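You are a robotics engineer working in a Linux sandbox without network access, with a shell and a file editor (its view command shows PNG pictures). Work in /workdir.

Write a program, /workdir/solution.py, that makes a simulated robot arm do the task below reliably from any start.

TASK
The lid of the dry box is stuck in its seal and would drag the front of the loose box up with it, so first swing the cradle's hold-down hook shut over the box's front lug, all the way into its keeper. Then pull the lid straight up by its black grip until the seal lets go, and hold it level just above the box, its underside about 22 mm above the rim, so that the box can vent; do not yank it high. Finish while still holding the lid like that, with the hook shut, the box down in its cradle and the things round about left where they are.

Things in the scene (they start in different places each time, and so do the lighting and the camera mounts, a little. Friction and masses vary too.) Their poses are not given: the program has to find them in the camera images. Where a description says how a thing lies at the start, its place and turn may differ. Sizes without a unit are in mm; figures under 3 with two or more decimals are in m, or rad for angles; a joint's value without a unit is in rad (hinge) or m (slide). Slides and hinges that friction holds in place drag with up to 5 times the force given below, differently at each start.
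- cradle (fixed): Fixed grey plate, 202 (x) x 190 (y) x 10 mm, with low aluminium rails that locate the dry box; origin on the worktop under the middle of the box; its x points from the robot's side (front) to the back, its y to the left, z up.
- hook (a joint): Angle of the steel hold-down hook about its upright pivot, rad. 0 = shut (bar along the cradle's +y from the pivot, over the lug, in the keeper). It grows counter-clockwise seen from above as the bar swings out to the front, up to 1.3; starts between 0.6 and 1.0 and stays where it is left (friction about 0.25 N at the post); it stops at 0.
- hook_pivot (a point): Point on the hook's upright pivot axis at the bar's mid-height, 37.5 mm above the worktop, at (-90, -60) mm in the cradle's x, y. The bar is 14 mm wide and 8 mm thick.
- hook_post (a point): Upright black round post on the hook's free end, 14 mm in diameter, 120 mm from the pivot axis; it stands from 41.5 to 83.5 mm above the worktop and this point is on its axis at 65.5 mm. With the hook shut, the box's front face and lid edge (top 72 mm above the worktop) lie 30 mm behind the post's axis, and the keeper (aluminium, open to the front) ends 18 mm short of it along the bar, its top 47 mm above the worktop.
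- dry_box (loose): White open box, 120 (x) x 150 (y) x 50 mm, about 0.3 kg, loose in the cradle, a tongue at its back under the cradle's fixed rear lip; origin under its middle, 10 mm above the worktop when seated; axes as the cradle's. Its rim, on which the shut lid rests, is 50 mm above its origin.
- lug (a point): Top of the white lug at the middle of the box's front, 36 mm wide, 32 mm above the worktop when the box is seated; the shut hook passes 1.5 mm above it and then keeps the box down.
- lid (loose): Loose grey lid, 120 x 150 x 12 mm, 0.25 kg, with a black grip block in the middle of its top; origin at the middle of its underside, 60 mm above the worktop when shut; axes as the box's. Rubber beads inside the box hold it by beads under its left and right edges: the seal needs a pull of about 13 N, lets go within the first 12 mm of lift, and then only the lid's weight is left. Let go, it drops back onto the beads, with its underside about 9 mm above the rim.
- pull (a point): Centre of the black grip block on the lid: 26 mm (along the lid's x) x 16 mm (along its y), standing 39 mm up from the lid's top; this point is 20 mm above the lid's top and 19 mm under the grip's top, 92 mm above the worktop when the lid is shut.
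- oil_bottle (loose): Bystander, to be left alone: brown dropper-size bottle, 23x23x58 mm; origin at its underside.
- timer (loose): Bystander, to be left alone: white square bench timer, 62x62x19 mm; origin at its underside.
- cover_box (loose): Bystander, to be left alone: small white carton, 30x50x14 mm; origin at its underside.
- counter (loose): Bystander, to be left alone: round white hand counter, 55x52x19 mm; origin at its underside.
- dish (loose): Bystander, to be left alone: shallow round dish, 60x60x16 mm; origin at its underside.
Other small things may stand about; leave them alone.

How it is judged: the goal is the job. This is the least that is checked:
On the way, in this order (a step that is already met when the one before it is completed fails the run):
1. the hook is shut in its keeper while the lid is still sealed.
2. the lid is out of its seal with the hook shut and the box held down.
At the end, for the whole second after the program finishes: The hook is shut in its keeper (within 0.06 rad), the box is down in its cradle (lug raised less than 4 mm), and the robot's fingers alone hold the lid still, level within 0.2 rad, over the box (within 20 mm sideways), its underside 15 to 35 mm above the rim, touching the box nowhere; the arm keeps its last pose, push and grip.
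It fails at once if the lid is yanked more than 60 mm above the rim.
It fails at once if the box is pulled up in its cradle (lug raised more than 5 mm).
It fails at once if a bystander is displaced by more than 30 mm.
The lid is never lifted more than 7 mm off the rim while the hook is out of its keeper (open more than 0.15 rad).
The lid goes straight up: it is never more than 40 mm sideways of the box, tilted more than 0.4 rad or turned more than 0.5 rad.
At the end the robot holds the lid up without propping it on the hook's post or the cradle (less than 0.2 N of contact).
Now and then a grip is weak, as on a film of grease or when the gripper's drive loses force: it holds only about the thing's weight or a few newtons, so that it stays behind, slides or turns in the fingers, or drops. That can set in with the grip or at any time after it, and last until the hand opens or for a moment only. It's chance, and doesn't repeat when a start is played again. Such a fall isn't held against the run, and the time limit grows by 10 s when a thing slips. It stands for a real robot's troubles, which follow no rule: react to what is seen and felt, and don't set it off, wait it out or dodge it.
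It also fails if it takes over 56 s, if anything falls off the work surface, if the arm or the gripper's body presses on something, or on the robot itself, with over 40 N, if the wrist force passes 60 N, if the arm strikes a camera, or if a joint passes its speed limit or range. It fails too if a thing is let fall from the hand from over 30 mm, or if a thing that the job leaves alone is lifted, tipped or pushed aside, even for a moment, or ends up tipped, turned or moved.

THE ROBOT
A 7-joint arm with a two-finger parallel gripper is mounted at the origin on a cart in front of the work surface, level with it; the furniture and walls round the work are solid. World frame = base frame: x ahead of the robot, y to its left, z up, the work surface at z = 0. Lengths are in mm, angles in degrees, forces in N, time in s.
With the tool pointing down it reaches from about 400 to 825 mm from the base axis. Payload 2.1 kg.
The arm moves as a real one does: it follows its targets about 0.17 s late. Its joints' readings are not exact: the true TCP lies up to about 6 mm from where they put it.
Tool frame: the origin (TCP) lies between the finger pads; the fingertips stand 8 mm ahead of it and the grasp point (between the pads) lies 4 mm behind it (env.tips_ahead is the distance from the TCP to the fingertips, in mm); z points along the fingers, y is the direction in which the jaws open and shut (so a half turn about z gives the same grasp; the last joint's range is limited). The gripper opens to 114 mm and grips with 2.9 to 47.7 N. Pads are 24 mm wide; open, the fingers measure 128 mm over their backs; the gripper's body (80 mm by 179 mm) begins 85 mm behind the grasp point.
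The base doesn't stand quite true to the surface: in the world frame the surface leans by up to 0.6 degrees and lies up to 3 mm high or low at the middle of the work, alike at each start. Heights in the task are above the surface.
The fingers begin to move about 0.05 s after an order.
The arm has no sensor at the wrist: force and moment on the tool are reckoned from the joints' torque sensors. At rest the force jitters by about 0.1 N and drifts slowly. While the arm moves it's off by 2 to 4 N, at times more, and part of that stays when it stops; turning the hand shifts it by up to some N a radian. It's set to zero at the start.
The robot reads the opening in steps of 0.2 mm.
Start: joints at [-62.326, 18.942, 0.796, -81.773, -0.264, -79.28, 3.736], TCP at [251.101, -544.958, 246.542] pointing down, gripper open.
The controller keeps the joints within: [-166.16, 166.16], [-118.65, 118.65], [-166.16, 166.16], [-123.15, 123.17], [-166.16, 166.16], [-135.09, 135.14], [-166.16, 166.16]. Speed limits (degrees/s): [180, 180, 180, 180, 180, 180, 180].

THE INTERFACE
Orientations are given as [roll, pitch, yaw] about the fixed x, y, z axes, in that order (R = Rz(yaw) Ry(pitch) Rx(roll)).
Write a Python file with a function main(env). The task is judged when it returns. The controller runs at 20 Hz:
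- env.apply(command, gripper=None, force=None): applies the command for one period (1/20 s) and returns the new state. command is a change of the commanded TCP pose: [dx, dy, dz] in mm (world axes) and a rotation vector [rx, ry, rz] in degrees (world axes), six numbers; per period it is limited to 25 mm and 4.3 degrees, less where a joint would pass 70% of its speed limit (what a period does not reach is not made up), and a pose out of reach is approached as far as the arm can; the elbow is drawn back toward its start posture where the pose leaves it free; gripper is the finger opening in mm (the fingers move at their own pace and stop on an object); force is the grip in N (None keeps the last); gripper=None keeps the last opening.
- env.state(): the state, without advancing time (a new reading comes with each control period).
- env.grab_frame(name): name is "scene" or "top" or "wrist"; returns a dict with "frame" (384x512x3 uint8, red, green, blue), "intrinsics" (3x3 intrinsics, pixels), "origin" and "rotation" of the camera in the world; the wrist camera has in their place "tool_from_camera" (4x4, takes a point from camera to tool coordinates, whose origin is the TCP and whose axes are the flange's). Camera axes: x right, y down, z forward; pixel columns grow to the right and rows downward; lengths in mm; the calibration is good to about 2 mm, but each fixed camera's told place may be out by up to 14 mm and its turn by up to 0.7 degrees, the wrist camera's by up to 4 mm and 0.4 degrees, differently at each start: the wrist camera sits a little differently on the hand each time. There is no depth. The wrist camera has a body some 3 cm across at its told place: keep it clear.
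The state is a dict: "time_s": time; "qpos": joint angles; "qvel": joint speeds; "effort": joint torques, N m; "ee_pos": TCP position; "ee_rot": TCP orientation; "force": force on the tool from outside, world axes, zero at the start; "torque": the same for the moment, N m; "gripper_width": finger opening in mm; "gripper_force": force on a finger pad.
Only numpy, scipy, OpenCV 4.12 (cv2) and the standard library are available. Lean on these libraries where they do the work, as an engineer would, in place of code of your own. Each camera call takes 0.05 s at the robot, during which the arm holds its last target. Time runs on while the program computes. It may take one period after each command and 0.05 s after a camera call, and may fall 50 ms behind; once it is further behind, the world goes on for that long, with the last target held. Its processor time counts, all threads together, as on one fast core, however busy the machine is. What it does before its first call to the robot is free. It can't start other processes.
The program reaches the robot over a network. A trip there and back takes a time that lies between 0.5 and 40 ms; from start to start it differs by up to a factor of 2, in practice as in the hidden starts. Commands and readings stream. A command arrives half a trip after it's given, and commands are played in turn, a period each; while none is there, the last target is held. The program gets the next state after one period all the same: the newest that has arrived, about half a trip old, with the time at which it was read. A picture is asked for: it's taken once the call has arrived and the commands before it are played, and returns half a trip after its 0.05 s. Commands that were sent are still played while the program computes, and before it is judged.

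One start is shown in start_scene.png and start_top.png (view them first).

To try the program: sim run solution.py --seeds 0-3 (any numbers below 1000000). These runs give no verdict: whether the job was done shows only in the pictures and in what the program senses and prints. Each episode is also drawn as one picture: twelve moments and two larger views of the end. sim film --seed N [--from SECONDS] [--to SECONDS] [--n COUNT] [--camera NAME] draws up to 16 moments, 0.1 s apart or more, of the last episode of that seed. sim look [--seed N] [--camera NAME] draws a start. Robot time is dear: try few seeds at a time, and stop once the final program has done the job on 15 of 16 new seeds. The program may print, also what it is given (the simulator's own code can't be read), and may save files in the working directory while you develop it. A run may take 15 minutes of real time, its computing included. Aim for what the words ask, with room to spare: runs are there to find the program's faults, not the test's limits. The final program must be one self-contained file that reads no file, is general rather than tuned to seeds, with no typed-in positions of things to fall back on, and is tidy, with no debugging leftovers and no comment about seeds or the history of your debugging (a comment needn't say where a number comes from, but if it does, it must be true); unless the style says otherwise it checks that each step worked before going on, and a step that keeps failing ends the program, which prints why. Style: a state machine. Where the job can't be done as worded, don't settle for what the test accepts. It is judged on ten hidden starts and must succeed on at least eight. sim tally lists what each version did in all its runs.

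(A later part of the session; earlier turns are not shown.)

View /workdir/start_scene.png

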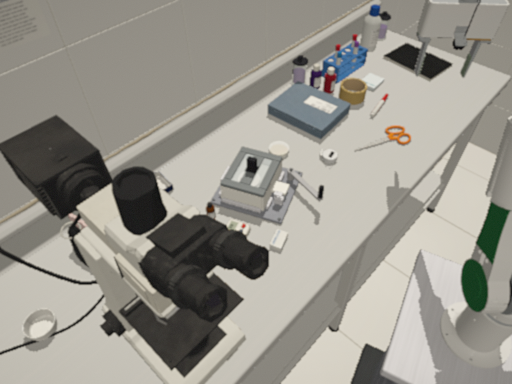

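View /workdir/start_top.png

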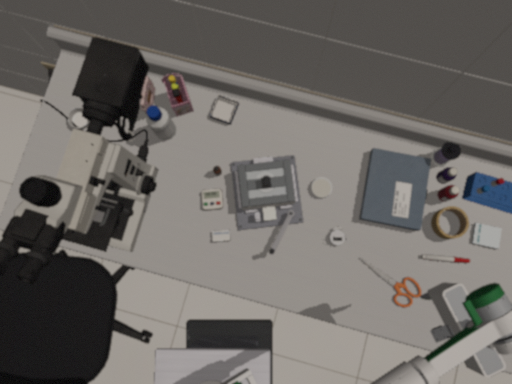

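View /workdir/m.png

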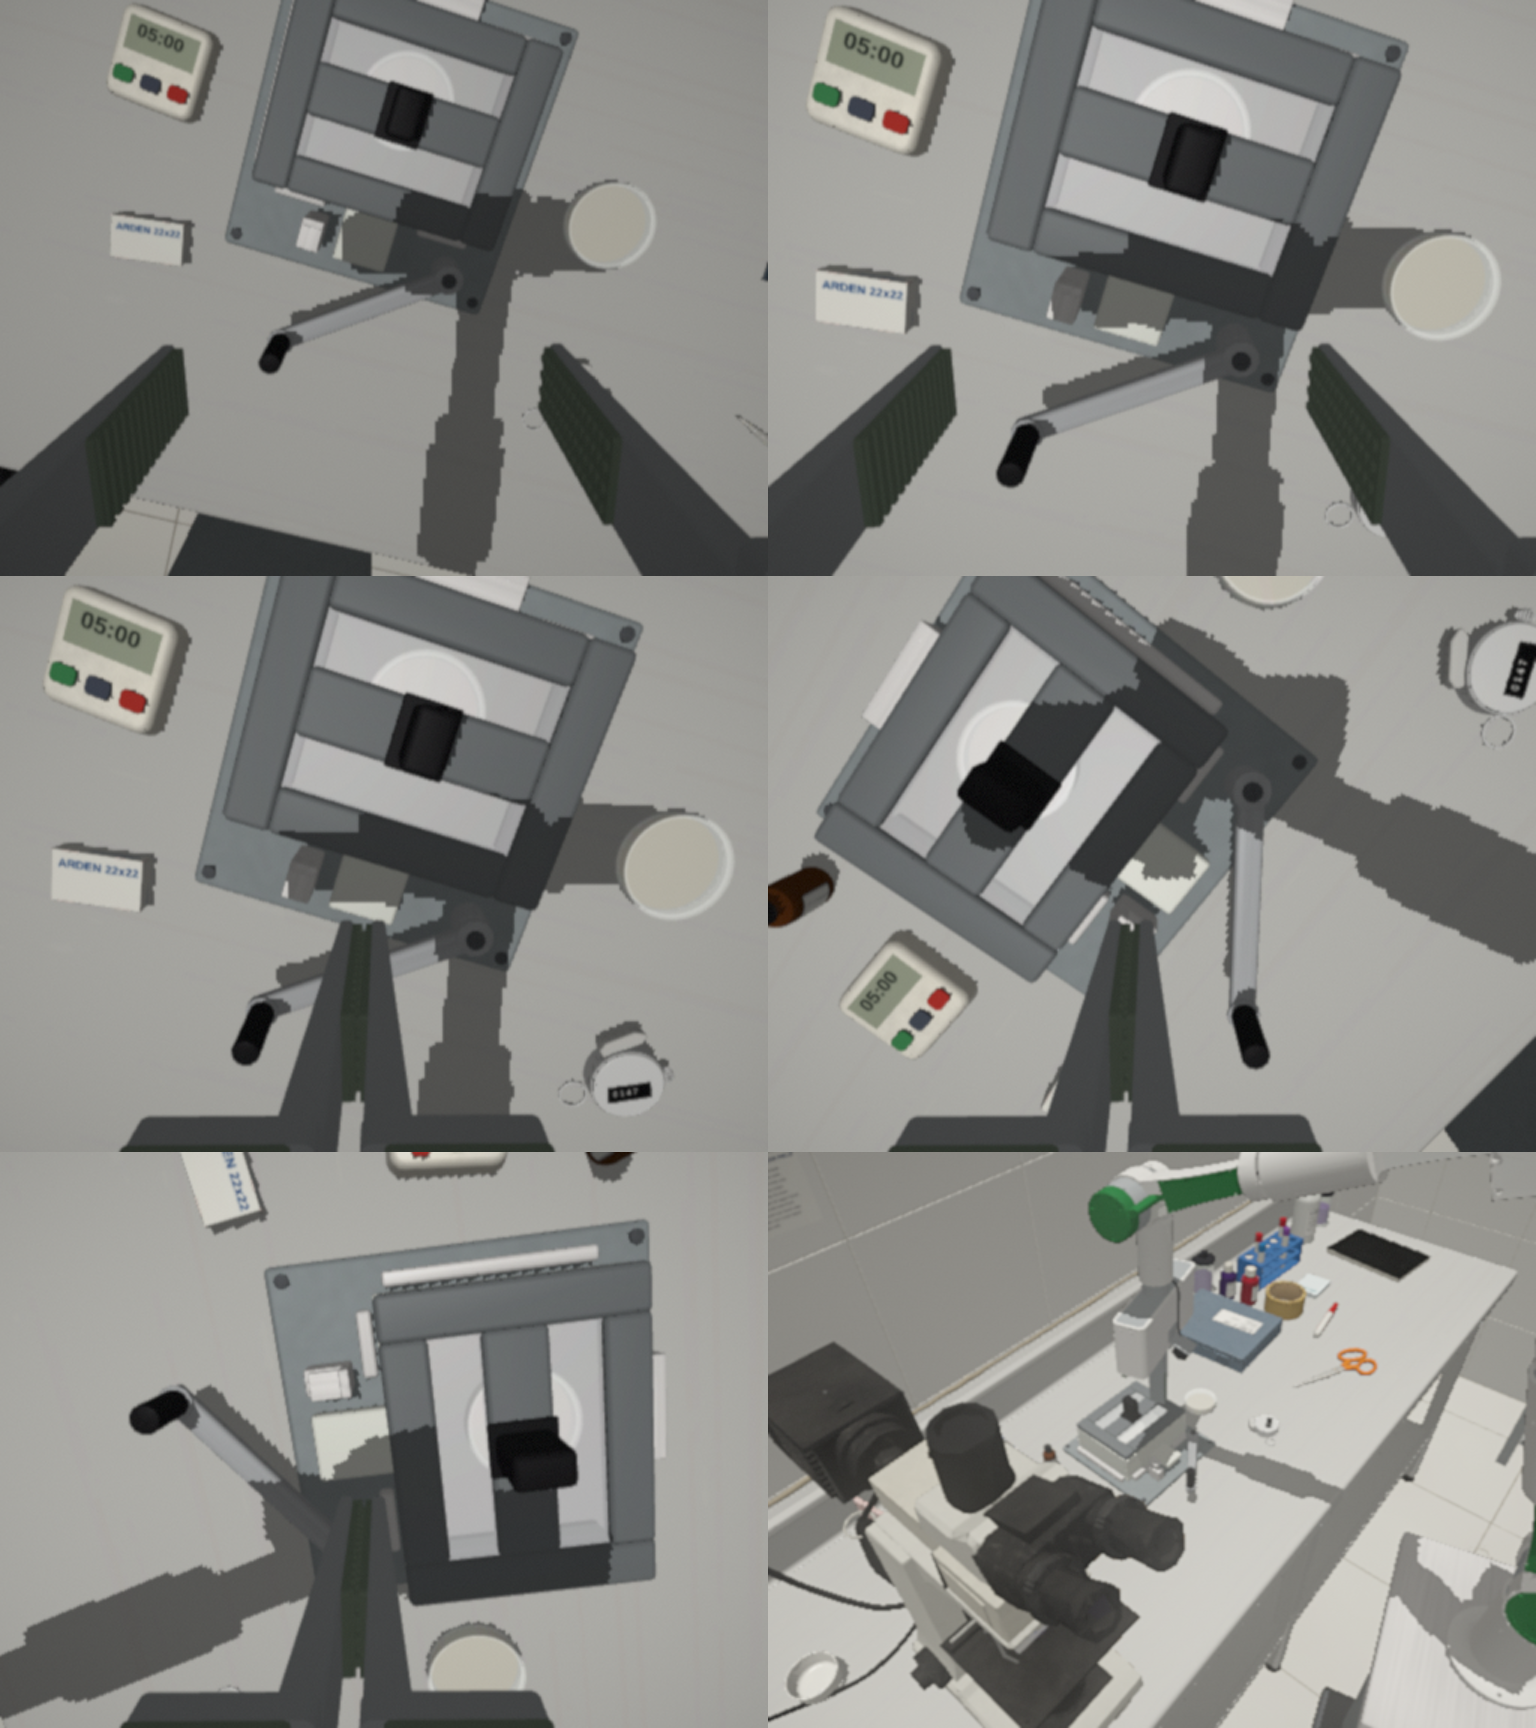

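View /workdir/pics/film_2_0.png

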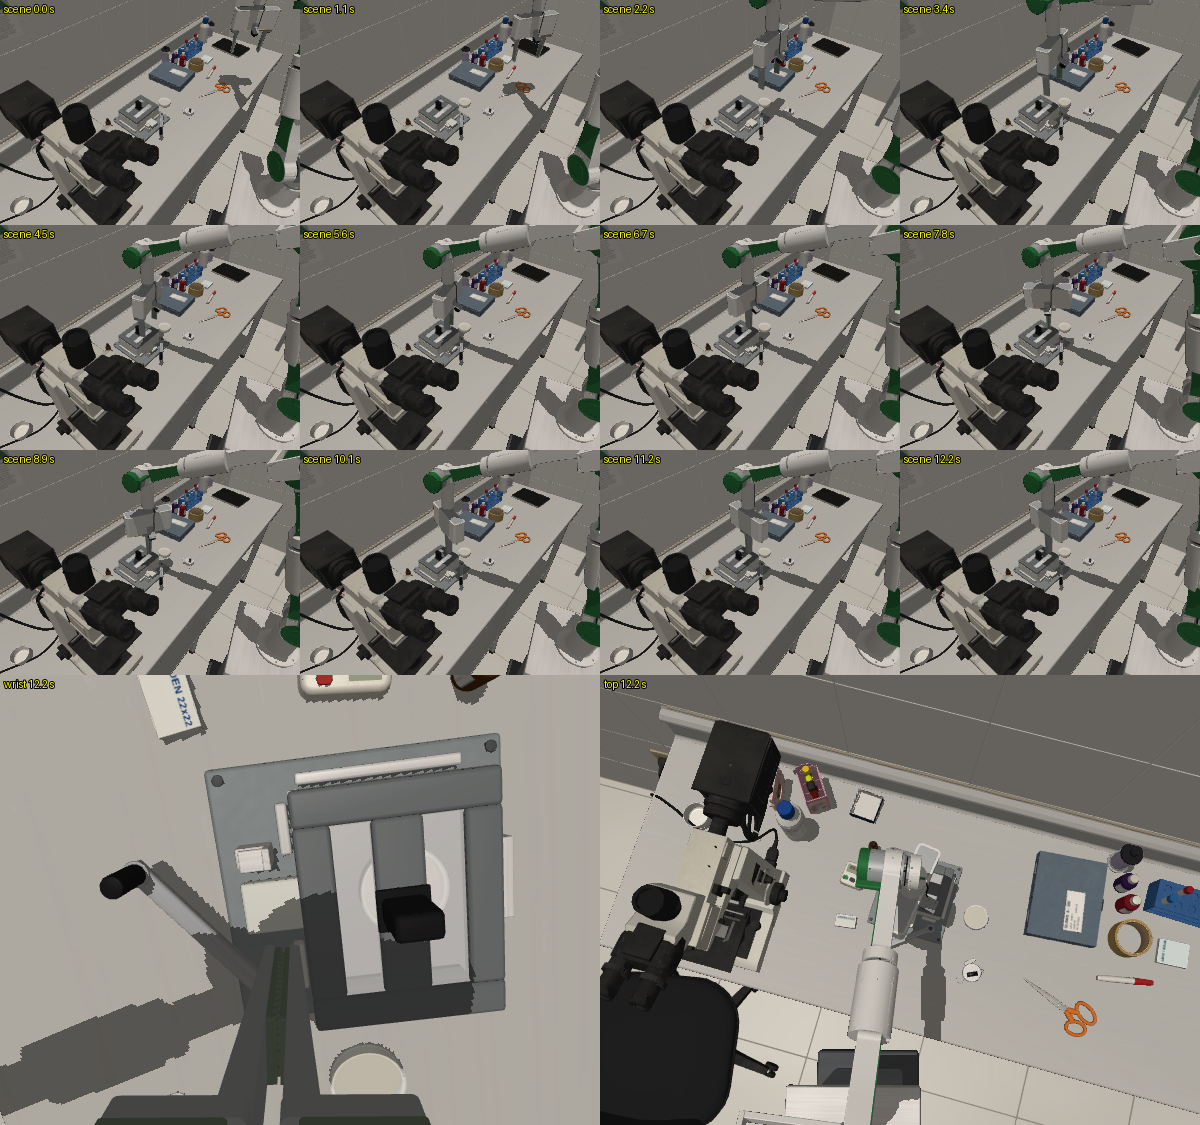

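```bash
cd /workdir; cat > a1.py <<'E'
import cv2,numpy as np,pickle,glob
from scipy.spatial.transform import Rotation as Ro
from scipy.optimize import least_squares
np.set_printoptions(precision=2,suppress=True)
D=pickle.load(open(glob.glob('d/p1_*')[0],'rb'))
W=[(f,s) for n,f,s in D if n=='wrist']
def cam(f,s):
    T=np.eye(4);T[:3,:3]=Ro.from_euler('xyz',s['ee_rot'],degrees=True).as_matrix();T[:3,3]=s['ee_pos']
    return T@f['tool_from_camera']
def bp(i,uv,z):
    f,s=W[i];T=cam(f,s);d=T[:3,:3]@np.linalg.inv(f['intrinsics'])@[uv[0]/1.5,uv[1]/1.5,1];return T[:3,3]+d*(z-T[2,3])/d[2]
c=[bp(4,(u,v-1152),72) for u,v in((374,1298),(650,1262),(656,1578),(412,1605))]
print(np.array(c)); c=np.array(c)
print([np.linalg.norm(c[i]-c[i-1]) for i in range(4)])
o=c.mean(0); ex=c[1]-c[0]+c[2]-c[3]; yaw=np.arctan2(ex[1],ex[0]);print(o,np.degrees(yaw))
Rc=Ro.from_euler('z',yaw).as_matrix()
out=[]
for i in (4,1,3):
  row=[]
  for z in (72,10):
    f,s=W[i];T=cam(f,s)
    g=np.arange(-130,130,1/3); X,Y=np.meshgrid(g,-g)
    P=np.stack([X,Y,0*X+z],-1)@Rc.T+[o[0],o[1],0]
    q=((P-T[:3,3])@T[:3,:3])@f['intrinsics'].T
    im=cv2.remap(f['frame'][...,::-1].copy(),(q[...,0]/q[...,2]).astype('f4'),(q[...,1]/q[...,2]).astype('f4'),cv2.INTER_CUBIC)
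    for k in range(-120,121,20):
        for j in range(-120,121,20): cv2.circle(im,(390+3*k,390-3*j),1,(0,0,255),-1)
    row.append(im)
  out.append(np.hstack(row))
cv2.imwrite('m.png',np.vstack(out[:2]))
E
python3 a1.py
```

View /workdir/m.png

```text
[[ 588.6   -69.66   72.  ]
 [ 700.92 -104.24   72.  ]
 [ 658.18 -246.34   72.  ]
 [ 544.47 -210.88   72.  ]]
[np.float64(147.94997308927643), np.float64(117.51939911012965), np.float64(148.39610684645749), np.float64(119.11739099443965)]
[ 623.04 -157.78   72.  ] -17.21676554885585
```

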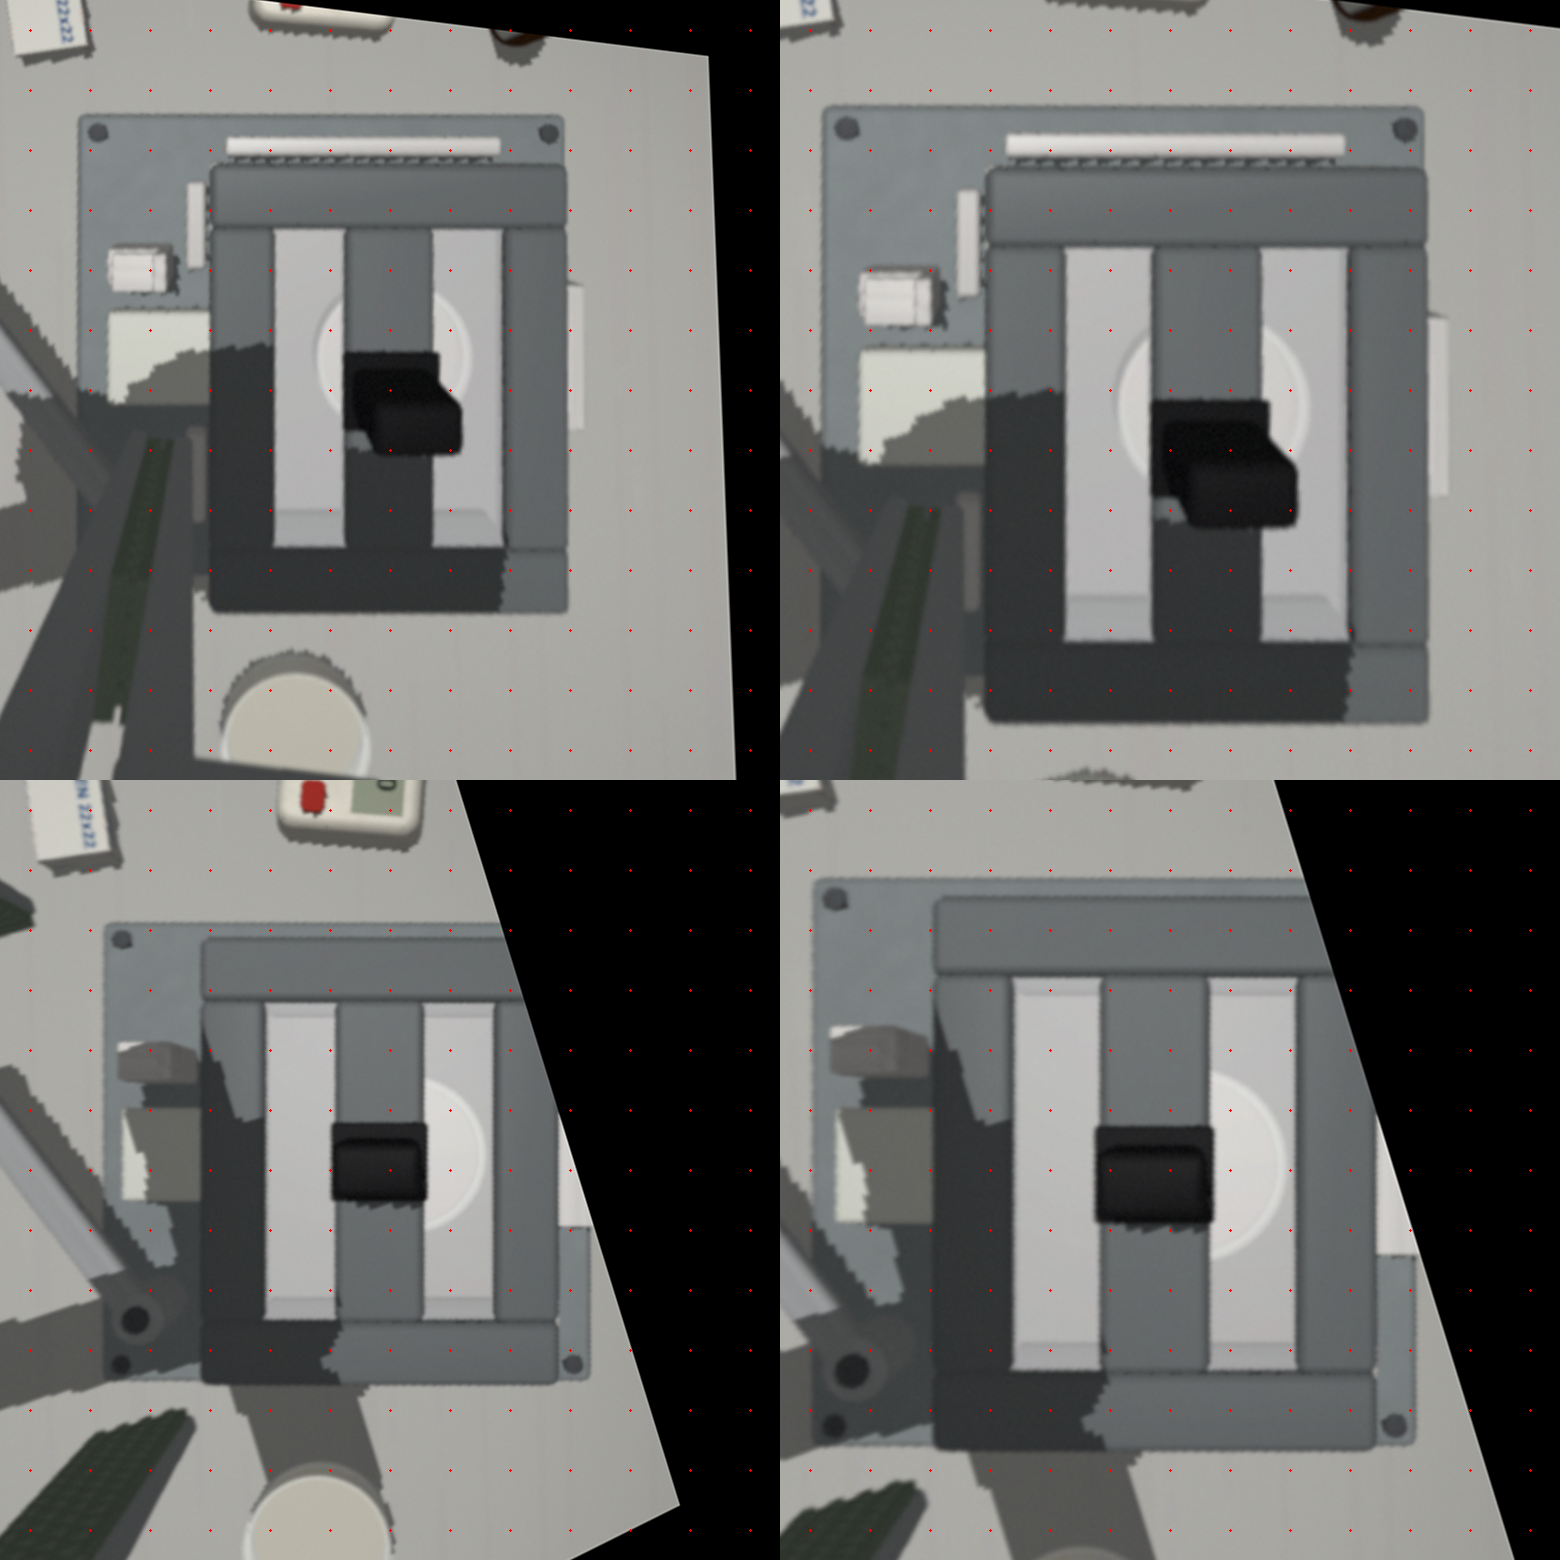

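```bash
cd /workdir; cat > a2.py <<'E'
exec(open('a1.py').read().split("c=[bp")[0])
out=[]
for i,rois in ((0,[(20,210),(340,210)]),(2,[(160,210)]),(4,[(160,210)])):
  f,s=W[i]; T=np.linalg.inv(f['tool_from_camera']); w=s['gripper_width']/2
  im=cv2.resize((255*(f['frame'][...,::-1]/255.)**.6).astype('u1'),None,fx=5,fy=5,interpolation=cv2.INTER_CUBIC)
  for sg in(-1,1):
    for p in [(x,sg*y,z) for x in(-12,12) for y in (w,w+7) for z in (8,-16,-40)]:
      q=f['intrinsics']@(T@[*p,1])[:3]; cv2.circle(im,tuple(((q[:2]/q[2]+.5)*5).astype(int).tolist()),3,(0,0,255),-1)
  for u,v in rois: out.append(im[v*5:v*5+800,u*5:u*5+750])
cv2.imwrite('m.png',np.vstack([np.hstack(out[:2]),np.hstack(out[2:])]))
E
python3 a2.py
```

View /workdir/m.png

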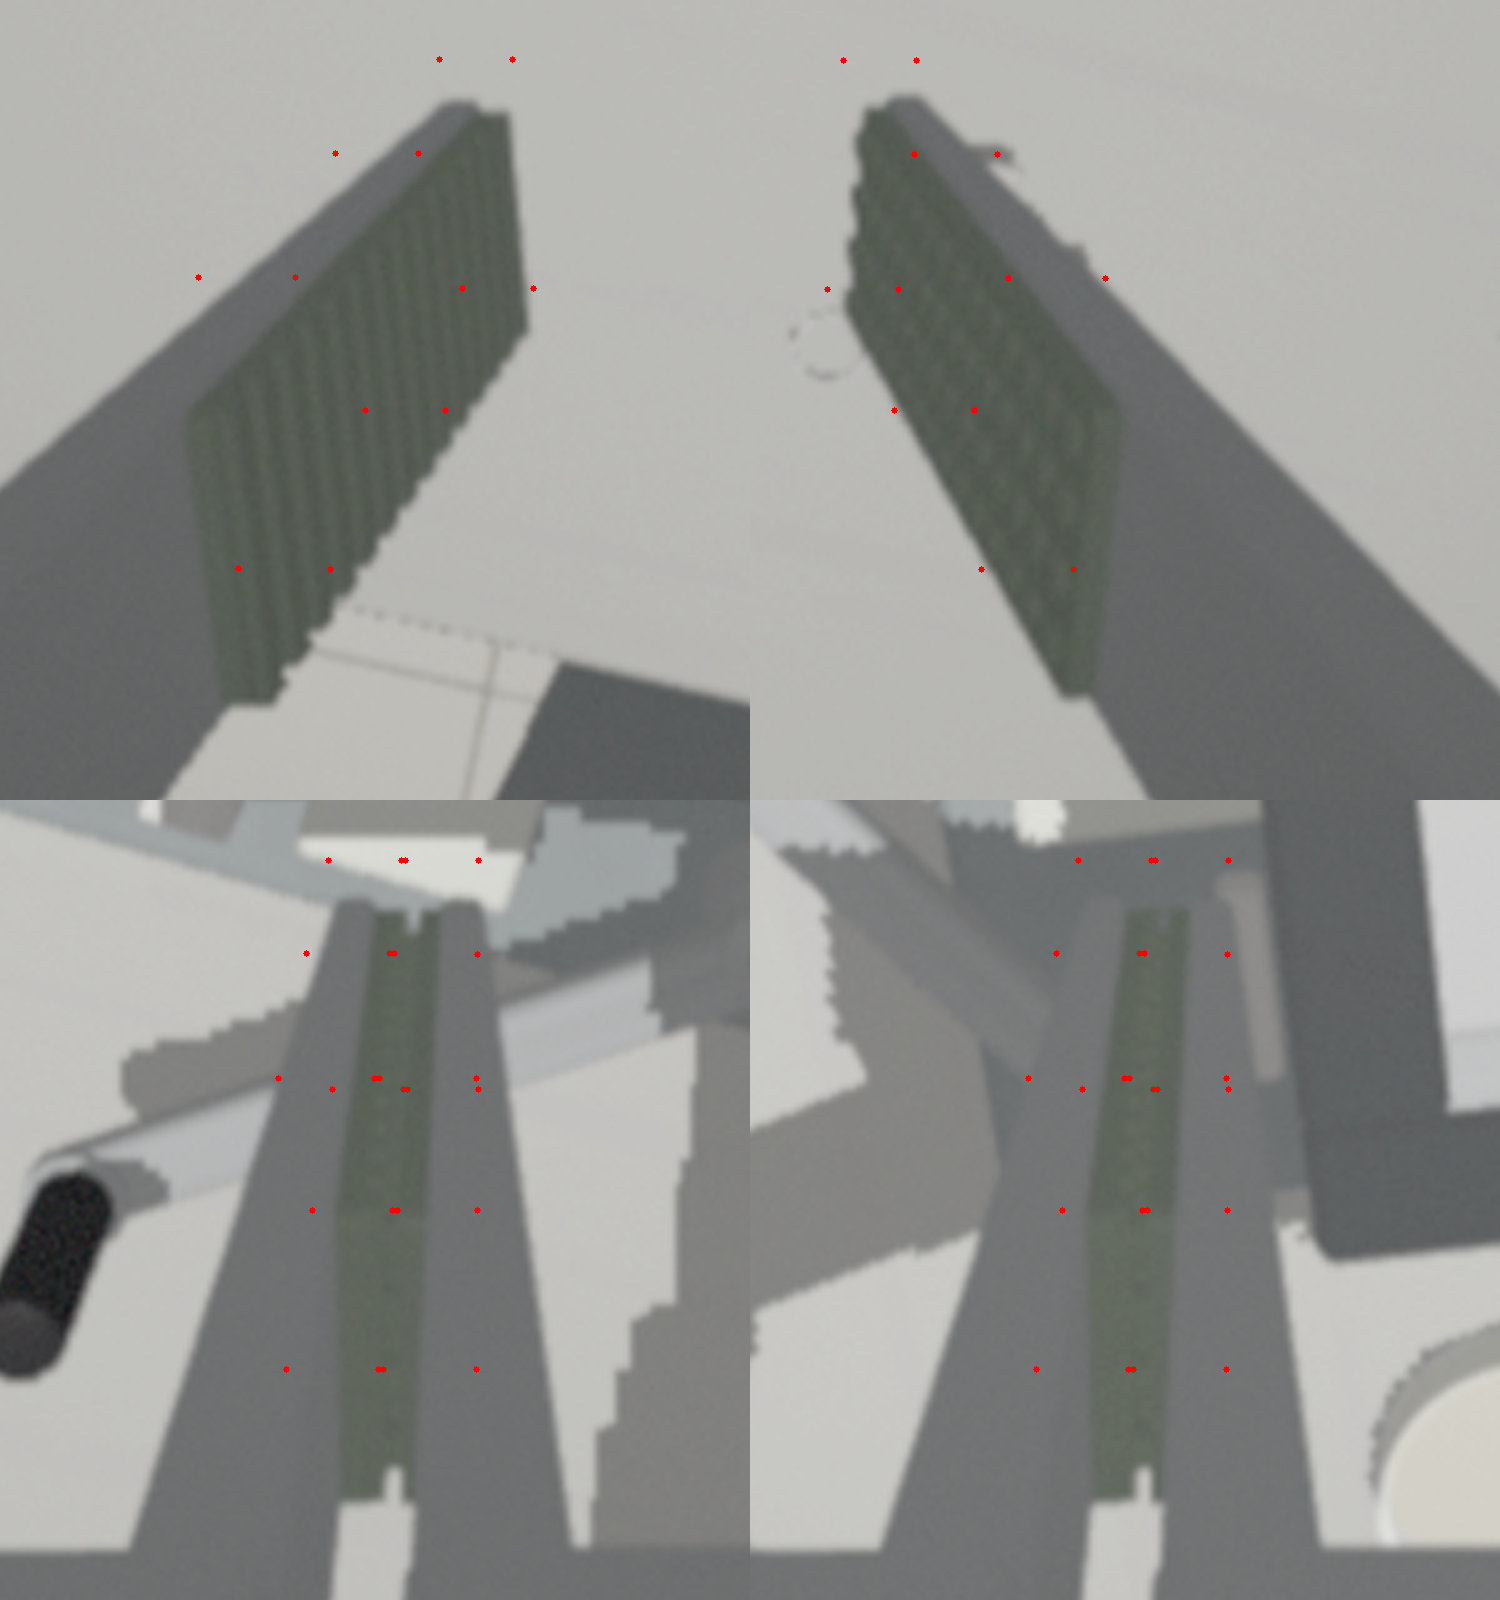

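```bash
cd /workdir; cat > solution.py <<'E'
"""Shut the cradle's hold-down hook, then pull the dry box's lid out of its seal and hold it.

The top camera finds the lid roughly; the wrist camera, corrected against the outline of the
fingers, measures the lid and the hook's post. The hook is pushed round with the side of the
closed fingers. Lengths are in mm, angles in rad, forces in N.
"""
from collections import Counter

import cv2
import numpy as np
from scipy.ndimage import map_coordinates
from scipy.optimize import least_squares
from scipy.spatial.transform import Rotation

cv2.setNumThreads(1)

# The lid, in its own frame (origin in the middle of its underside).
LID_HALF = (60.0, 75.0)
LID_TOP = 12.0
WINDOW_X = (14.5, 38.0)          # two bright windows, mirrored about x = 0
WINDOW_HALF_Y = 53.0
GRIP_HALF = (13.0, 8.0)
GRIP_FOOT_HALF = (16.0, 14.0)
GRIP_TOP = 51.0
GRASP_HEIGHT = 30.0              # of the TCP
VENT_GAP = 22.0
BEAD_GAP = 9.0                   # gap above the rim at which an unsealed lid rests

# The cradle, in its own frame (origin on the worktop).
RIM_HEIGHT = 60.0
PIVOT = np.array([-90.0, -60.0, 0.0])
HOOK_LENGTH = 120.0
POST_RADIUS = 7.0
POST_Z = (41.5, 83.5)
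HOOK_SHUT = 0.03                 # largest measured angle that counts as shut
PUSH_HEIGHT = 66.0               # of the TCP: the fingertips pass above the bar and the keeper
CLEAR_HEIGHT = 135.0             # of the TCP: the fingertips pass above the post and the grip
FAR_LOOK = (-50.0, 0.0, 240.0)
NEAR_LOOK = (-60.0, 0.0, 165.0)

# The robot.
PERIOD = 0.05
REACH = (400.0, 825.0)
PAD_HALF = 12.0
FINGER_THICKNESS = 7.0
WIDE_OPEN = 114.0
GRASP_OPEN = 40.0
GRIP_FORCE = 45.0

MAX_TRIES = 4
UP = np.array([0.0, 0.0, 1.0])


class StepFailed(Exception):
    """A step did not work; `retry` names the state from which to try it again."""

    def __init__(self, why, retry):
        super().__init__(why)
        self.retry = retry


# ---------------------------------------------------------------------------- geometry

def frame_of(position, rotation):
    frame = np.eye(4)
    frame[:3, :3] = rotation.as_matrix()
    frame[:3, 3] = position
    return frame


def frame_from_degrees(position, roll_pitch_yaw):
    return frame_of(position, Rotation.from_euler("xyz", roll_pitch_yaw, degrees=True))


def level_frame(position, yaw):
    return frame_of(position, Rotation.from_euler("z", yaw))


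def transform(frame, points):
    return np.asarray(points, float) @ frame[:3, :3].T + frame[:3, 3]


def yaw_of(frame):
    return np.arctan2(frame[1, 0], frame[0, 0])


def tilt_of(frame):
    return np.arccos(np.clip(frame[2, 2], -1.0, 1.0))


def heading(angle):
    return np.array([np.cos(angle), np.sin(angle), 0.0])


def block(xs, ys, zs):
    return np.array([(x, y, z) for x in xs for y in ys for z in zs], float)


def post_foot(angle):
    """The point on the worktop under the post, in the cradle's frame."""
    return PIVOT + HOOK_LENGTH * heading(angle + np.pi / 2)


# ------------------------------------------------------------------------------ vision

class View:
    """A picture with its camera's pose in the world and a mask of what the hand hides."""

    def __init__(self, picture, camera):
        self.grey = cv2.cvtColor(picture["frame"], cv2.COLOR_RGB2GRAY).astype(np.float32)
        self.intrinsics = np.asarray(picture["intrinsics"])
        self.camera = camera
        self.hidden = np.zeros(self.grey.shape, np.uint8)

    def project(self, points):
        rays = (points - self.camera[:3, 3]) @ self.camera[:3, :3] @ self.intrinsics.T
        return rays[..., :2] / rays[..., 2:]

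    def silhouette(self, corners):
        mask = np.zeros_like(self.hidden)
        hull = cv2.convexHull(np.round(self.project(corners)).astype(np.int32))
        return cv2.fillConvexPoly(mask, hull, 1)

    def brightness(self, pixels):
        return map_coordinates(self.grey, [pixels[..., 1], pixels[..., 0]], order=1, mode="nearest")

    @staticmethod
    def masked(mask, pixels):
        """Whether each pixel is on the mask or outside the picture."""
        return map_coordinates(mask, [pixels[..., 1], pixels[..., 0]], order=0, cval=1) > 0


def edge_samples(segments, spacing):
    """Points on segments (start, end, bright side), with the segments' directions and sides."""
    rows = []
    for start, end, bright in np.asarray(segments, float):
        length = np.linalg.norm(end - start)
        count = max(2, round(length / spacing))
        for share in (np.arange(count) + 0.5) / count:
            rows.append((start + share * (end - start), (end - start) / length, bright))
    return tuple(np.array(rows).transpose(1, 0, 2))


def find_edges(view, frame, edges, hidden, reach):
    """Search `reach` pixels across each edge sample for the steepest dark-to-bright step."""
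    points, along, bright = edges
    pixels = view.project(transform(frame, points))
    tangent = view.project(transform(frame, points + along)) - pixels
    side = view.project(transform(frame, points + bright)) - pixels
    normal = tangent[:, ::-1] * (1, -1) / np.linalg.norm(tangent, axis=1, keepdims=True)
    normal *= np.sign(np.sum(normal * side, axis=1, keepdims=True))

    offsets = np.arange(-reach - 1.5, reach + 1.6, 0.5)
    lines = pixels[:, None] + offsets[:, None] * normal[:, None]
    visible = ~view.masked(hidden, lines).any(axis=1)
    profile = view.brightness(lines)
    step = profile[:, 4:] - profile[:, :-4]
    rows, best = np.arange(len(points)), 1 + step[:, 1:-1].argmax(axis=1)
    before, peak, after = (step[rows, best + k] for k in (-1, 0, 1))
    shift = np.clip(0.5 * (after - before) / np.maximum(2 * peak - before - after, 1e-3), -1, 1)
    found = pixels + (offsets[best + 2] + 0.5 * shift)[:, None] * normal
    strong = peak > np.maximum(6.0, 0.15 * profile[rows, best])
    return found, normal, visible, visible & strong


def fit_edges(view, edges, frame_at, spread, hidden, reaches):
    """Fit an object's frame, `frame_at(parameters)`, so that its edges lie on the picture's.

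    The parameters start at zero and are expected to stay within about `spread`. Returns them
    and the share of the visible edge samples that the picture confirms.
    """
    spread = np.asarray(spread, float)
    parameters = np.zeros(len(spread))
    for reach in reaches:
        found, normal, visible, used = find_edges(view, frame_at(parameters), edges, hidden, reach)
        if used.sum() < 12:
            return parameters, 0.0

        def misses(p):
            pixels = view.project(transform(frame_at(p), edges[0][used]))
            return np.sum((pixels - found[used]) * normal[used], axis=1)

        parameters = least_squares(lambda p: np.r_[misses(p), p / spread], parameters,
                                   x_scale=spread, loss="cauchy", f_scale=reach / 4,
                                   max_nfev=8, xtol=1e-3, ftol=1e-3).x
    return parameters, np.sum(np.abs(misses(parameters)) < 1.2) / visible.sum()


def window_edges():
    segments = []
    for low, high in (WINDOW_X, (-WINDOW_X[1], -WINDOW_X[0])):
        for x, inward in ((low, 1), (high, -1)):
            segments.append(((x, 3 - WINDOW_HALF_Y, LID_TOP), (x, WINDOW_HALF_Y - 3, LID_TOP),
                             (inward, 0, 0)))
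        for y, inward in ((-WINDOW_HALF_Y, 1), (WINDOW_HALF_Y, -1)):
            segments.append(((low + 3, y, LID_TOP), (high - 3, y, LID_TOP), (0, inward, 0)))
    return edge_samples(segments, 2.0)


WINDOW_EDGES = window_edges()


def search_lid(view, centre, extent, cell, yaws):
    """Match a plan of the shut lid against the picture, flattened onto the lid's top.

    Searches within `extent` of `centre` and the arm's reach; returns a frame and its score.
    """
    axis = np.arange(-extent, extent + cell / 2, cell)
    xs, ys = np.meshgrid(centre[0] + axis, centre[1] + axis)
    plane = np.stack([xs, ys, np.full_like(xs, RIM_HEIGHT + LID_TOP)], axis=-1)
    flat = cv2.remap(np.log(view.grey + 20), view.project(plane).astype(np.float32), None,
                     cv2.INTER_LINEAR, borderMode=cv2.BORDER_REPLICATE)
    half = int(LID_HALF[0] / cell)
    inner = np.s_[half:-half, half:-half]
    radius = np.hypot(xs, ys)[inner]
    unreachable = (radius < REACH[0]) | (radius > REACH[1])
    u, v = np.meshgrid(*[np.arange(-half, half + 1) * cell] * 2)

    best = (-1.0, None)
    for yaw in yaws:
        x = np.abs(u * np.cos(yaw) + v * np.sin(yaw))
        y = np.abs(v * np.cos(yaw) - u * np.sin(yaw))
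        plan = ((x > WINDOW_X[0]) & (x < WINDOW_X[1]) & (y < WINDOW_HALF_Y)).astype(np.float32)
        plan[(x < GRIP_FOOT_HALF[0]) & (y < GRIP_FOOT_HALF[1])] = -1.5
        scores = cv2.matchTemplate(flat, cv2.GaussianBlur(plan, (0, 0), 1.0), cv2.TM_CCOEFF_NORMED)
        scores[unreachable] = -1.0
        _, score, _, (column, row) = cv2.minMaxLoc(scores)
        if score > best[0]:
            best = (score, level_frame(plane[inner][row, column] - LID_TOP * UP, yaw))
    return best[1], best[0]


def fit_lid(view, guess, tilt_spread):
    """Refine the lid's frame on its windows; returns it and the share of edges confirmed."""
    def frame_at(p):
        return guess @ frame_of(p[:3], Rotation.from_rotvec(p[3:]))

    grip = block((-GRIP_FOOT_HALF[0], GRIP_FOOT_HALF[0]), (-GRIP_FOOT_HALF[1], GRIP_FOOT_HALF[1]),
                 (LID_TOP, GRIP_TOP))
    hidden = view.hidden | view.silhouette(transform(guess, grip))
    spread = (10, 10, 10, tilt_spread, tilt_spread, 0.1)
    parameters, support = fit_edges(view, WINDOW_EDGES, frame_at, spread, hidden, (10, 5, 2, 2))
    return frame_at(parameters), support


def post_edges(away):
    """Outline of the post, about its foot, for a camera above that looks along angle `away`."""
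    def rim(angle, z):
        return POST_RADIUS * heading(angle) + z * UP

    segments = [(rim(side, POST_Z[0]), rim(side, POST_Z[1]), heading(side))
                for side in (away - np.pi / 2, away + np.pi / 2)]
    for middle, z in ((away, POST_Z[1]), (away + np.pi, POST_Z[0])):
        for angle in middle + np.linspace(-1.4, 1.4, 8):
            segments.append((rim(angle - 0.2, z), rim(angle + 0.2, z), heading(angle)))
    return edge_samples(segments, 3.0)


def measure_hook(view, cradle):
    """The hook's angle from its black post, or None if the post is not found."""
    angles = np.arange(-0.05, 1.35, 0.01)
    core = block((-4, 0, 4), (-4, 0, 4), np.linspace(POST_Z[0] + 2, POST_Z[1] - 2, 7))
    pixels = view.project(transform(cradle, [post_foot(a) + core for a in angles]))
    shade = np.where(view.masked(view.hidden, pixels), 255.0, view.brightness(pixels))
    foot = transform(cradle, post_foot(angles[shade.mean(axis=1).argmin()]))

    def frame_at(p):
        return level_frame(foot + (p[0], p[1], 0.0), 0.0)

    sight = foot - view.camera[:3, 3]
    edges = post_edges(np.arctan2(sight[1], sight[0]))
    shift, support = fit_edges(view, edges, frame_at, (5, 5), view.hidden, (4, 3, 2))
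    bar = transform(np.linalg.inv(cradle), frame_at(shift)[:3, 3]) - PIVOT
    if support < 0.4 or abs(np.hypot(bar[0], bar[1]) - HOOK_LENGTH) > 6.0:
        return None
    return np.arctan2(-bar[0], bar[1])


def finger_edges(width, tip):
    """Outline of the open fingers against the bench, in the tool frame."""
    segments = []
    for side in (-1, 1):
        y = side * width / 2
        segments += [
            ((2 - PAD_HALF, y, tip), (PAD_HALF - 2, y, tip), (0, -side, 0)),
            ((-PAD_HALF, y, tip - 3), (-PAD_HALF, y, tip - 30), (-1, 0, 0)),
            ((PAD_HALF, y + side, tip), (PAD_HALF, y + side * (FINGER_THICKNESS - 1), tip),
             (1, 0, 0)),
        ]
    return edge_samples(segments, 1.0)


# ------------------------------------------------------------------------------- robot

class Robot:
    """The arm, with its tool kept pointing down, and its cameras. A pose is (x, y, z, yaw)."""

    def __init__(self, env):
        self.env = env
        self.state = env.state()
        self.commanded = self.tool
        self.goal = self.pose
        self.trim = np.zeros(3)            # added to the goal to cancel the arm's following error
        self.camera_shift = np.zeros(3)    # correction of the wrist camera's place on the hand

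    @property
    def tool(self):
        return frame_from_degrees(self.state["ee_pos"], self.state["ee_rot"])

    @property
    def pose(self):
        return np.r_[self.state["ee_pos"], yaw_of(self.tool)]

    @property
    def force(self):
        return np.array(self.state["force"], float)

    def step(self, goal, **gripper):
        self.goal = np.array(goal, float)
        target = frame_of(self.goal[:3] + self.trim,
                          Rotation.from_euler("xyz", (np.pi, 0.0, self.goal[3])))
        turn = Rotation.from_matrix(target[:3, :3] @ self.commanded[:3, :3].T)
        command = np.r_[target[:3, 3] - self.commanded[:3, 3], turn.as_rotvec(degrees=True)]
        self.state = self.env.apply(command, **gripper)
        self.commanded = target

    def wait(self, seconds):
        for _ in range(round(seconds / PERIOD)):
            self.step(self.goal)

    def follow(self, path, seconds, stop=None):
        """Run smoothly along path(0..1). Returns False if `stop()` ended the move early."""
        for t in np.linspace(0.0, 1.0, int(seconds / PERIOD) + 2)[1:]:
            self.step(path(t * t * (3 - 2 * t)))
            if stop is not None and stop():
                return False
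        return True

    def move(self, position, yaw=None, speed=200.0, stop=None):
        start = self.goal
        change = np.r_[position, start[3] if yaw is None else yaw] - start
        seconds = max(0.4, np.linalg.norm(change[:3]) / speed, abs(change[3]) / 0.8)
        return self.follow(lambda share: start + share * change, seconds, stop)

    def settle(self, tolerance=0.5):
        """Let the arm catch up, then trim the command until the TCP is at the goal."""
        self.wait(0.3)
        for _ in range(16):
            error = self.goal[:3] - self.pose[:3]
            if np.linalg.norm(error) < tolerance:
                break
            self.trim = np.clip(self.trim + 0.2 * error, -10.0, 10.0)
            self.step(self.goal)

    def order_fingers(self, width, force=None):
        self.step(self.goal, gripper=width, force=force)

    def await_fingers(self):
        self.wait(0.15)
        for _ in range(40):
            width = self.state["gripper_width"]
            self.wait(0.1)
            if abs(self.state["gripper_width"] - width) < 0.3:
                break

    def force_guard(self, direction, limit):
        """A stop condition: the force along `direction` has grown by `limit` since now."""
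        baseline = self.force
        return lambda: (self.force - baseline) @ direction > limit

    def top_view(self):
        picture = self.env.grab_frame("top")
        return View(picture, frame_from_degrees(picture["origin"], picture["rotation"]))

    def wrist_view(self):
        picture = self.env.grab_frame("wrist")
        self.step(self.goal)
        mount = np.array(picture["tool_from_camera"], float)
        mount[:3, 3] += self.camera_shift
        view = View(picture, self.tool @ mount)
        half, tip = self.state["gripper_width"] / 2, self.env.tips_ahead
        across = (-PAD_HALF - 2, PAD_HALF + 2)
        for side in (-1, 1):
            finger = block(across, (side * (half - 1), side * (half + 12)), (tip + 1, -90))
            carriage = block(across, (side * half, side * (half + 30)), (-75, -90))
            for part in (finger, carriage):
                view.hidden |= view.silhouette(transform(self.tool, part))
        return view

    def calibrate_wrist_camera(self):
        """Shift the camera so that the open fingers appear where they are. True if they fit."""
        view, tool = self.wrist_view(), self.tool
        edges = finger_edges(self.state["gripper_width"], self.env.tips_ahead)
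        shift, support = fit_edges(view, edges, lambda p: tool @ level_frame(p, 0.0), (4, 4, 2),
                                   np.zeros_like(view.hidden), (13, 8, 4, 2))
        if support < 0.6:
            return False
        self.camera_shift -= shift
        return True


# ----------------------------------------------------------------------- state machine

class Job:
    """Each state is a method that returns the next state (None when done) or raises StepFailed."""

    def __init__(self, env):
        self.robot = Robot(env)
        self.cradle = None       # frames in the world
        self.lid = None
        self.hook_angle = None
        self.lid_in_hand = None  # the lid's frame in the tool's when the fingers closed
        self.rim_z = None        # the shut lid's underside, as seen from the grasp pose
        self.pushes = 0

    def run(self):
        failures = Counter()
        state = self.locate
        while state is not None:
            try:
                state = state()
            except StepFailed as failure:
                name = state.__name__
                failures[name] += 1
                self.say(f"{name}: {failure}")
                if failures[name] >= MAX_TRIES:
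                    self.say(f"giving up: {name} failed {MAX_TRIES} times")
                    return
                state = failure.retry

    def say(self, text):
        print(f"[{self.robot.state['time_s']:5.1f} s] {text}")

    def go_to(self, point, turn=0.0, speed=200.0, stop=None):
        """Move the TCP to a point in the cradle's frame, the hand turned by `turn` from it."""
        return self.robot.move(transform(self.cradle, point), yaw_of(self.cradle) + turn,
                               speed, stop)

    def rise_clear(self):
        x, y, z = self.robot.goal[:3]
        self.robot.move((x, y, max(z, self.cradle[2, 3] + CLEAR_HEIGHT)))

    def place_cradle_under(self, shut_lid):
        self.lid = shut_lid
        self.cradle = level_frame(shut_lid[:3, 3] - RIM_HEIGHT * UP, yaw_of(shut_lid))

    def see_lid(self, guesses, tilt_spread, retry):
        """Measure the lid with the wrist camera, from the first guess that fits well."""
        view = self.robot.wrist_view()
        fits = []
        for guess in guesses:
            fits.append(fit_lid(view, guess, tilt_spread))
            if fits[-1][1] > 0.85:
                break
        lid, support = max(fits, key=lambda fit: fit[1])
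        if support < 0.6:
            raise StepFailed("the wrist camera does not find the lid", retry)
        self.lid = lid
        return view

    def resting_poses(self):
        """Guesses at the frame of the lid lying on the box, sealed or not."""
        return [self.cradle @ level_frame((RIM_HEIGHT + gap) * UP, 0.0) for gap in (0.0, BEAD_GAP)]

    def locate(self):
        """Find the lid roughly in the top camera's picture."""
        view = self.robot.top_view()
        lid, score = search_lid(view, (np.mean(REACH), 0.0), 500.0, 4.0,
                                np.radians(np.arange(-60, 61, 6)))
        if score < 0.5:
            raise StepFailed("the top camera does not find the lid", self.locate)
        self.place_cradle_under(lid)
        return self.survey

    def survey(self):
        """From high above the cradle, correct the wrist camera and find the lid with it."""
        robot = self.robot
        calibrated = robot.calibrate_wrist_camera()
        self.go_to(FAR_LOOK, speed=280.0)
        robot.wait(0.4)
        if not (robot.calibrate_wrist_camera() or calibrated):
            raise StepFailed("the wrist camera does not find the fingers", self.survey)
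        yaws = yaw_of(self.cradle) + np.radians(np.arange(-12, 13, 3))
        rough, _ = search_lid(robot.wrist_view(), self.lid[:2, 3], 120.0, 2.0, yaws)
        self.see_lid([rough], 0.002, self.survey)
        self.place_cradle_under(self.lid)
        return self.inspect_hook

    def inspect_hook(self):
        """From close above, measure the cradle and the hook's angle."""
        robot = self.robot
        robot.order_fingers(WIDE_OPEN)
        self.go_to(NEAR_LOOK)
        robot.await_fingers()
        robot.wait(0.2)
        view = self.see_lid(self.resting_poses(), 0.002, self.survey)
        self.place_cradle_under(self.lid)
        self.hook_angle = measure_hook(view, self.cradle)
        if self.hook_angle is None:
            raise StepFailed("the wrist camera does not find the hook's post", self.inspect_hook)
        self.say(f"hook at {self.hook_angle:.3f} rad")
        if self.hook_angle < HOOK_SHUT:
            return self.grasp_lid
        if self.pushes:
            raise StepFailed("the hook is not shut", self.shut_hook)
        return self.shut_hook

    def shut_hook(self):
        """Push the post round with the side of the closed fingers until the hook stops."""
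        robot = self.robot

        def pusher(angle, gap=0.0, height=PUSH_HEIGHT):
            point = post_foot(angle) - (PAD_HALF + POST_RADIUS + gap) * heading(angle)
            return np.r_[transform(self.cradle, point + height * UP), yaw_of(self.cradle) + angle]

        start, run_up, slow_from = self.hook_angle, 9.0, min(self.hook_angle, 0.12)
        robot.order_fingers(0.0, force=10.0)
        above = pusher(start, run_up, CLEAR_HEIGHT - 25.0)
        robot.move(above[:3] + 25.0 * UP, above[3])
        robot.move(above[:3])
        robot.await_fingers()
        robot.settle(1.0)
        if not robot.move(pusher(start, run_up)[:3], speed=60.0, stop=robot.force_guard(UP, 12.0)):
            self.rise_clear()
            raise StepFailed("the fingers landed on something", self.inspect_hook)
        robot.settle(1.0)

        self.pushes += 1
        robot.follow(lambda share: pusher(start + share * (slow_from - start), run_up * (1 - share)),
                     0.5 + 2.0 * start)
        forward = heading(yaw_of(self.cradle))
        stopped = None
        for gap_angle in np.arange(slow_from, -0.08, -0.006):
            robot.step(pusher(max(gap_angle, 0.0), HOOK_LENGTH * min(gap_angle, 0.0)))
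            if stopped is None and gap_angle < 0.05:
                stopped = robot.force_guard(-forward, 7.0)
            if stopped is not None and stopped():
                break
        robot.wait(0.2)
        robot.move(pusher(0.0, run_up)[:3])
        self.rise_clear()
        return self.inspect_hook

    def grasp_lid(self):
        """Centre the fingers on the black grip and close them."""
        robot = self.robot

        def grasp_point():
            return transform(self.lid, GRASP_HEIGHT * UP)

        robot.order_fingers(GRASP_OPEN, force=GRIP_FORCE)
        if robot.goal[2] > transform(self.lid, GRIP_TOP * UP)[2]:
            robot.move(transform(self.lid, (CLEAR_HEIGHT - RIM_HEIGHT) * UP), yaw_of(self.lid))
            robot.settle(1.0)
            self.see_lid([self.lid] + self.resting_poses(), 0.01, self.grasp_lid)
        if not robot.move(grasp_point(), yaw_of(self.lid), 60.0, robot.force_guard(UP, 12.0)):
            self.rise_clear()
            raise StepFailed("the fingers landed on something", self.grasp_lid)
        robot.settle()
        self.see_lid([self.lid], 0.01, self.grasp_lid)
        if self.rim_z is None:
            self.rim_z = self.lid[2, 3]
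        robot.move(grasp_point(), yaw_of(self.lid), 30.0)
        robot.settle()

        robot.order_fingers(0.0, force=GRIP_FORCE)
        robot.await_fingers()
        robot.wait(0.2)
        width = robot.state["gripper_width"]
        if abs(width - 2 * GRIP_HALF[1]) > 4.0:
            raise StepFailed(f"the fingers closed to {width:.1f} mm", self.release_lid)
        self.see_lid([self.lid], 0.01, self.release_lid)
        self.lid_in_hand = np.linalg.inv(robot.tool) @ self.lid
        return self.pull_lid

    def pull_lid(self):
        """Pull straight up, through the seal, to the venting gap."""
        robot = self.robot
        rise = self.rim_z + VENT_GAP - self.lid[2, 3]
        if not robot.move(robot.goal[:3] + rise * UP, speed=12.0,
                          stop=robot.force_guard(-UP, 35.0)):
            raise StepFailed("the lid does not come free", self.release_lid)
        robot.settle(1.0)
        return self.hold_lid

    def hold_lid(self):
        """Check that the lid came along and hangs level and still; correct its height."""
        robot = self.robot
        for _ in range(MAX_TRIES):
            gap = self.check_held_lid()
            if abs(gap - VENT_GAP) > 1.5:
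                robot.move(robot.goal[:3] + (VENT_GAP - gap) * UP, speed=12.0)
                robot.settle(1.0)
                continue
            robot.wait(0.25)
            if abs(self.check_held_lid() - gap) < 0.6:
                self.say(f"done: holding the lid {gap:.1f} mm above the rim, "
                         f"tilted {tilt_of(self.lid):.3f} rad")
                return None
        raise StepFailed("the lid does not stay still", self.release_lid)

    def check_held_lid(self):
        """Measure the lid in the fingers and return its gap above the rim."""
        expected = self.robot.tool @ self.lid_in_hand
        self.see_lid([expected] + self.resting_poses(), 0.1, self.release_lid)
        slip = np.linalg.norm((self.lid - self.robot.tool @ self.lid_in_hand) @ (0, 0, GRASP_HEIGHT, 1))
        if slip > 5.0:
            raise StepFailed(f"the lid slipped {slip:.0f} mm in the fingers", self.release_lid)
        if tilt_of(self.lid) > 0.1:
            raise StepFailed(f"the lid is tilted {tilt_of(self.lid):.2f} rad", self.release_lid)
        return self.lid[2, 3] - self.rim_z

    def release_lid(self):
        """Set the lid down if it is still aloft, and let go so as to grasp it afresh."""
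        robot = self.robot
        drop = self.lid[2, 3] - self.rim_z - BEAD_GAP
        if drop > 1.0:
            robot.move(robot.goal[:3] - drop * UP, speed=20.0, stop=robot.force_guard(UP, 8.0))
            robot.wait(0.2)
        robot.order_fingers(GRASP_OPEN)
        robot.await_fingers()
        self.see_lid([self.lid] + self.resting_poses(), 0.05, self.release_lid)
        return self.grasp_lid


def main(env):
    Job(env).run()
E
cat > harness.py <<'E'

# ---- development harness (appended to a copy of the solution)
import pickle as _pk, time as _tm
_main = main
class _Log:
    def __init__(s, env): s.e=env; s.S=[]; s.F=[]; s.tips_ahead=env.tips_ahead; s.N=[]
    def state(s): return s.e.state()
    def apply(s,c,**k):
        r=s.e.apply(c,**k); s.S.append((np.array(c),k,r)); return r
    def grab_frame(s,n):
        f=s.e.grab_frame(n); s.F.append((n,f,len(s.S))); return f
def main(env):
    np.set_printoptions(precision=2,suppress=True,linewidth=160)
    L=_Log(env); g=globals(); fe=fit_edges; sl=search_lid
    def fe2(view,edges,frame_at,spread,hidden,reaches):
        p,s=fe(view,edges,frame_at,spread,hidden,reaches); T=frame_at(p)
        L.N.append((len(L.F)-1,view.camera,T,edges[0],p,s,len(L.S)))
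        if VERB: print('   fit',len(spread),'t=%.1f'%env.state()['time_s'],'sup %.2f'%s,p[:3],T[:3,3],Rotation.from_matrix(T[:3,:3]).as_euler('xyz',degrees=True))
        return p,s
    def sl2(*a):
        T,s=sl(*a); print('   search %.2f'%s,T[:3,3],np.degrees(yaw_of(T)).round(1)); return T,s
    g['fit_edges']=fe2; g['search_lid']=sl2
    s0=env.state()
    try: _main(L)
    finally:
        fin={n:env.grab_frame(n) for n in ('scene','wrist')}
        nm='d/r_%d.pkl'%(_tm.time()*1000%1e9); print('   log',nm)
        _pk.dump((s0,L.S,L.F,L.N,fin),open(nm,'wb'))
E
cat > mk.sh <<'E'
(cat solution.py; echo "VERB=${1:-1}"; cat harness.py) > dev.py
E
cat > a3.py <<'E'
import pickle,glob,numpy as np,cv2,time
from solution import *
np.set_printoptions(precision=2,suppress=True)
D=pickle.load(open(glob.glob('d/p1_*')[0],'rb'))
f=D[0][1]; t=time.time()
lid,s=search_lid(View(f,frame_from_degrees(f['origin'],f['rotation'])),(612,0),500.,4.,np.radians(np.arange(-60,61,6)));print(lid[:3,3],np.degrees(yaw_of(lid)),s,time.time()-t)
class E:
    tips_ahead=8
    def state(s): return s.s
    def apply(s,c,**k): return s.s
    def grab_frame(s,n): return s.f
e=E();R=None
for n,f,s in D:
    if n!='wrist':continue
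    e.s=s;e.f=f
    if R is None:R=Robot(e)
    if s['gripper_width']>100: print(R.calibrate_wrist_camera(),R.camera_shift)
    v=R.wrist_view();t=time.time()
    r,sc=search_lid(v,lid[:2,3],120.,2.,yaw_of(lid)+np.radians(np.arange(-12,13,3)));t1=time.time()
    l,su=fit_lid(v,r,.002);t2=time.time()
    c=level_frame(l[:3,3]-60*UP,yaw_of(l))
    print(sc,l[:3,3],np.degrees(yaw_of(l)),su,measure_hook(v,c),t1-t,t2-t1,time.time()-t2)
E
python3 a3.py
```

```text
[ 632. -152.   60.] -18.0 0.8977978825569153 0.10289597511291504
True [ 1.61 -1.29  5.48]
0.8414259552955627 [ 622.09 -151.18   53.12] -17.251791541055674 1.0 0.6593038787173142 0.023487567901611328 0.062074899673461914 0.029168367385864258
True [ 1.59 -1.31  5.55]
0.8031601905822754 [ 622.   -152.53   53.24] -17.257291207849907 1.0 0.6618545460432675 0.024611949920654297 0.06813764572143555 0.034453630447387695
0.8056342601776123 [ 622.04 -153.17   53.38] -17.35907822986693 0.995 0.6618531629001498 0.0245208740234375 0.06640172004699707 0.030047178268432617
0.8213680982589722 [ 624.14 -152.6    53.93] -17.279997322830337 1.0 0.6610249540254917 0.016435861587524414 0.05930209159851074 0.03590679168701172
0.7420956492424011 [ 622.12 -155.09   53.71] -17.263453141386194 1.0 0.654105482997975 0.02243518829345703 0.04785037040710449 0.0315859317779541
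```

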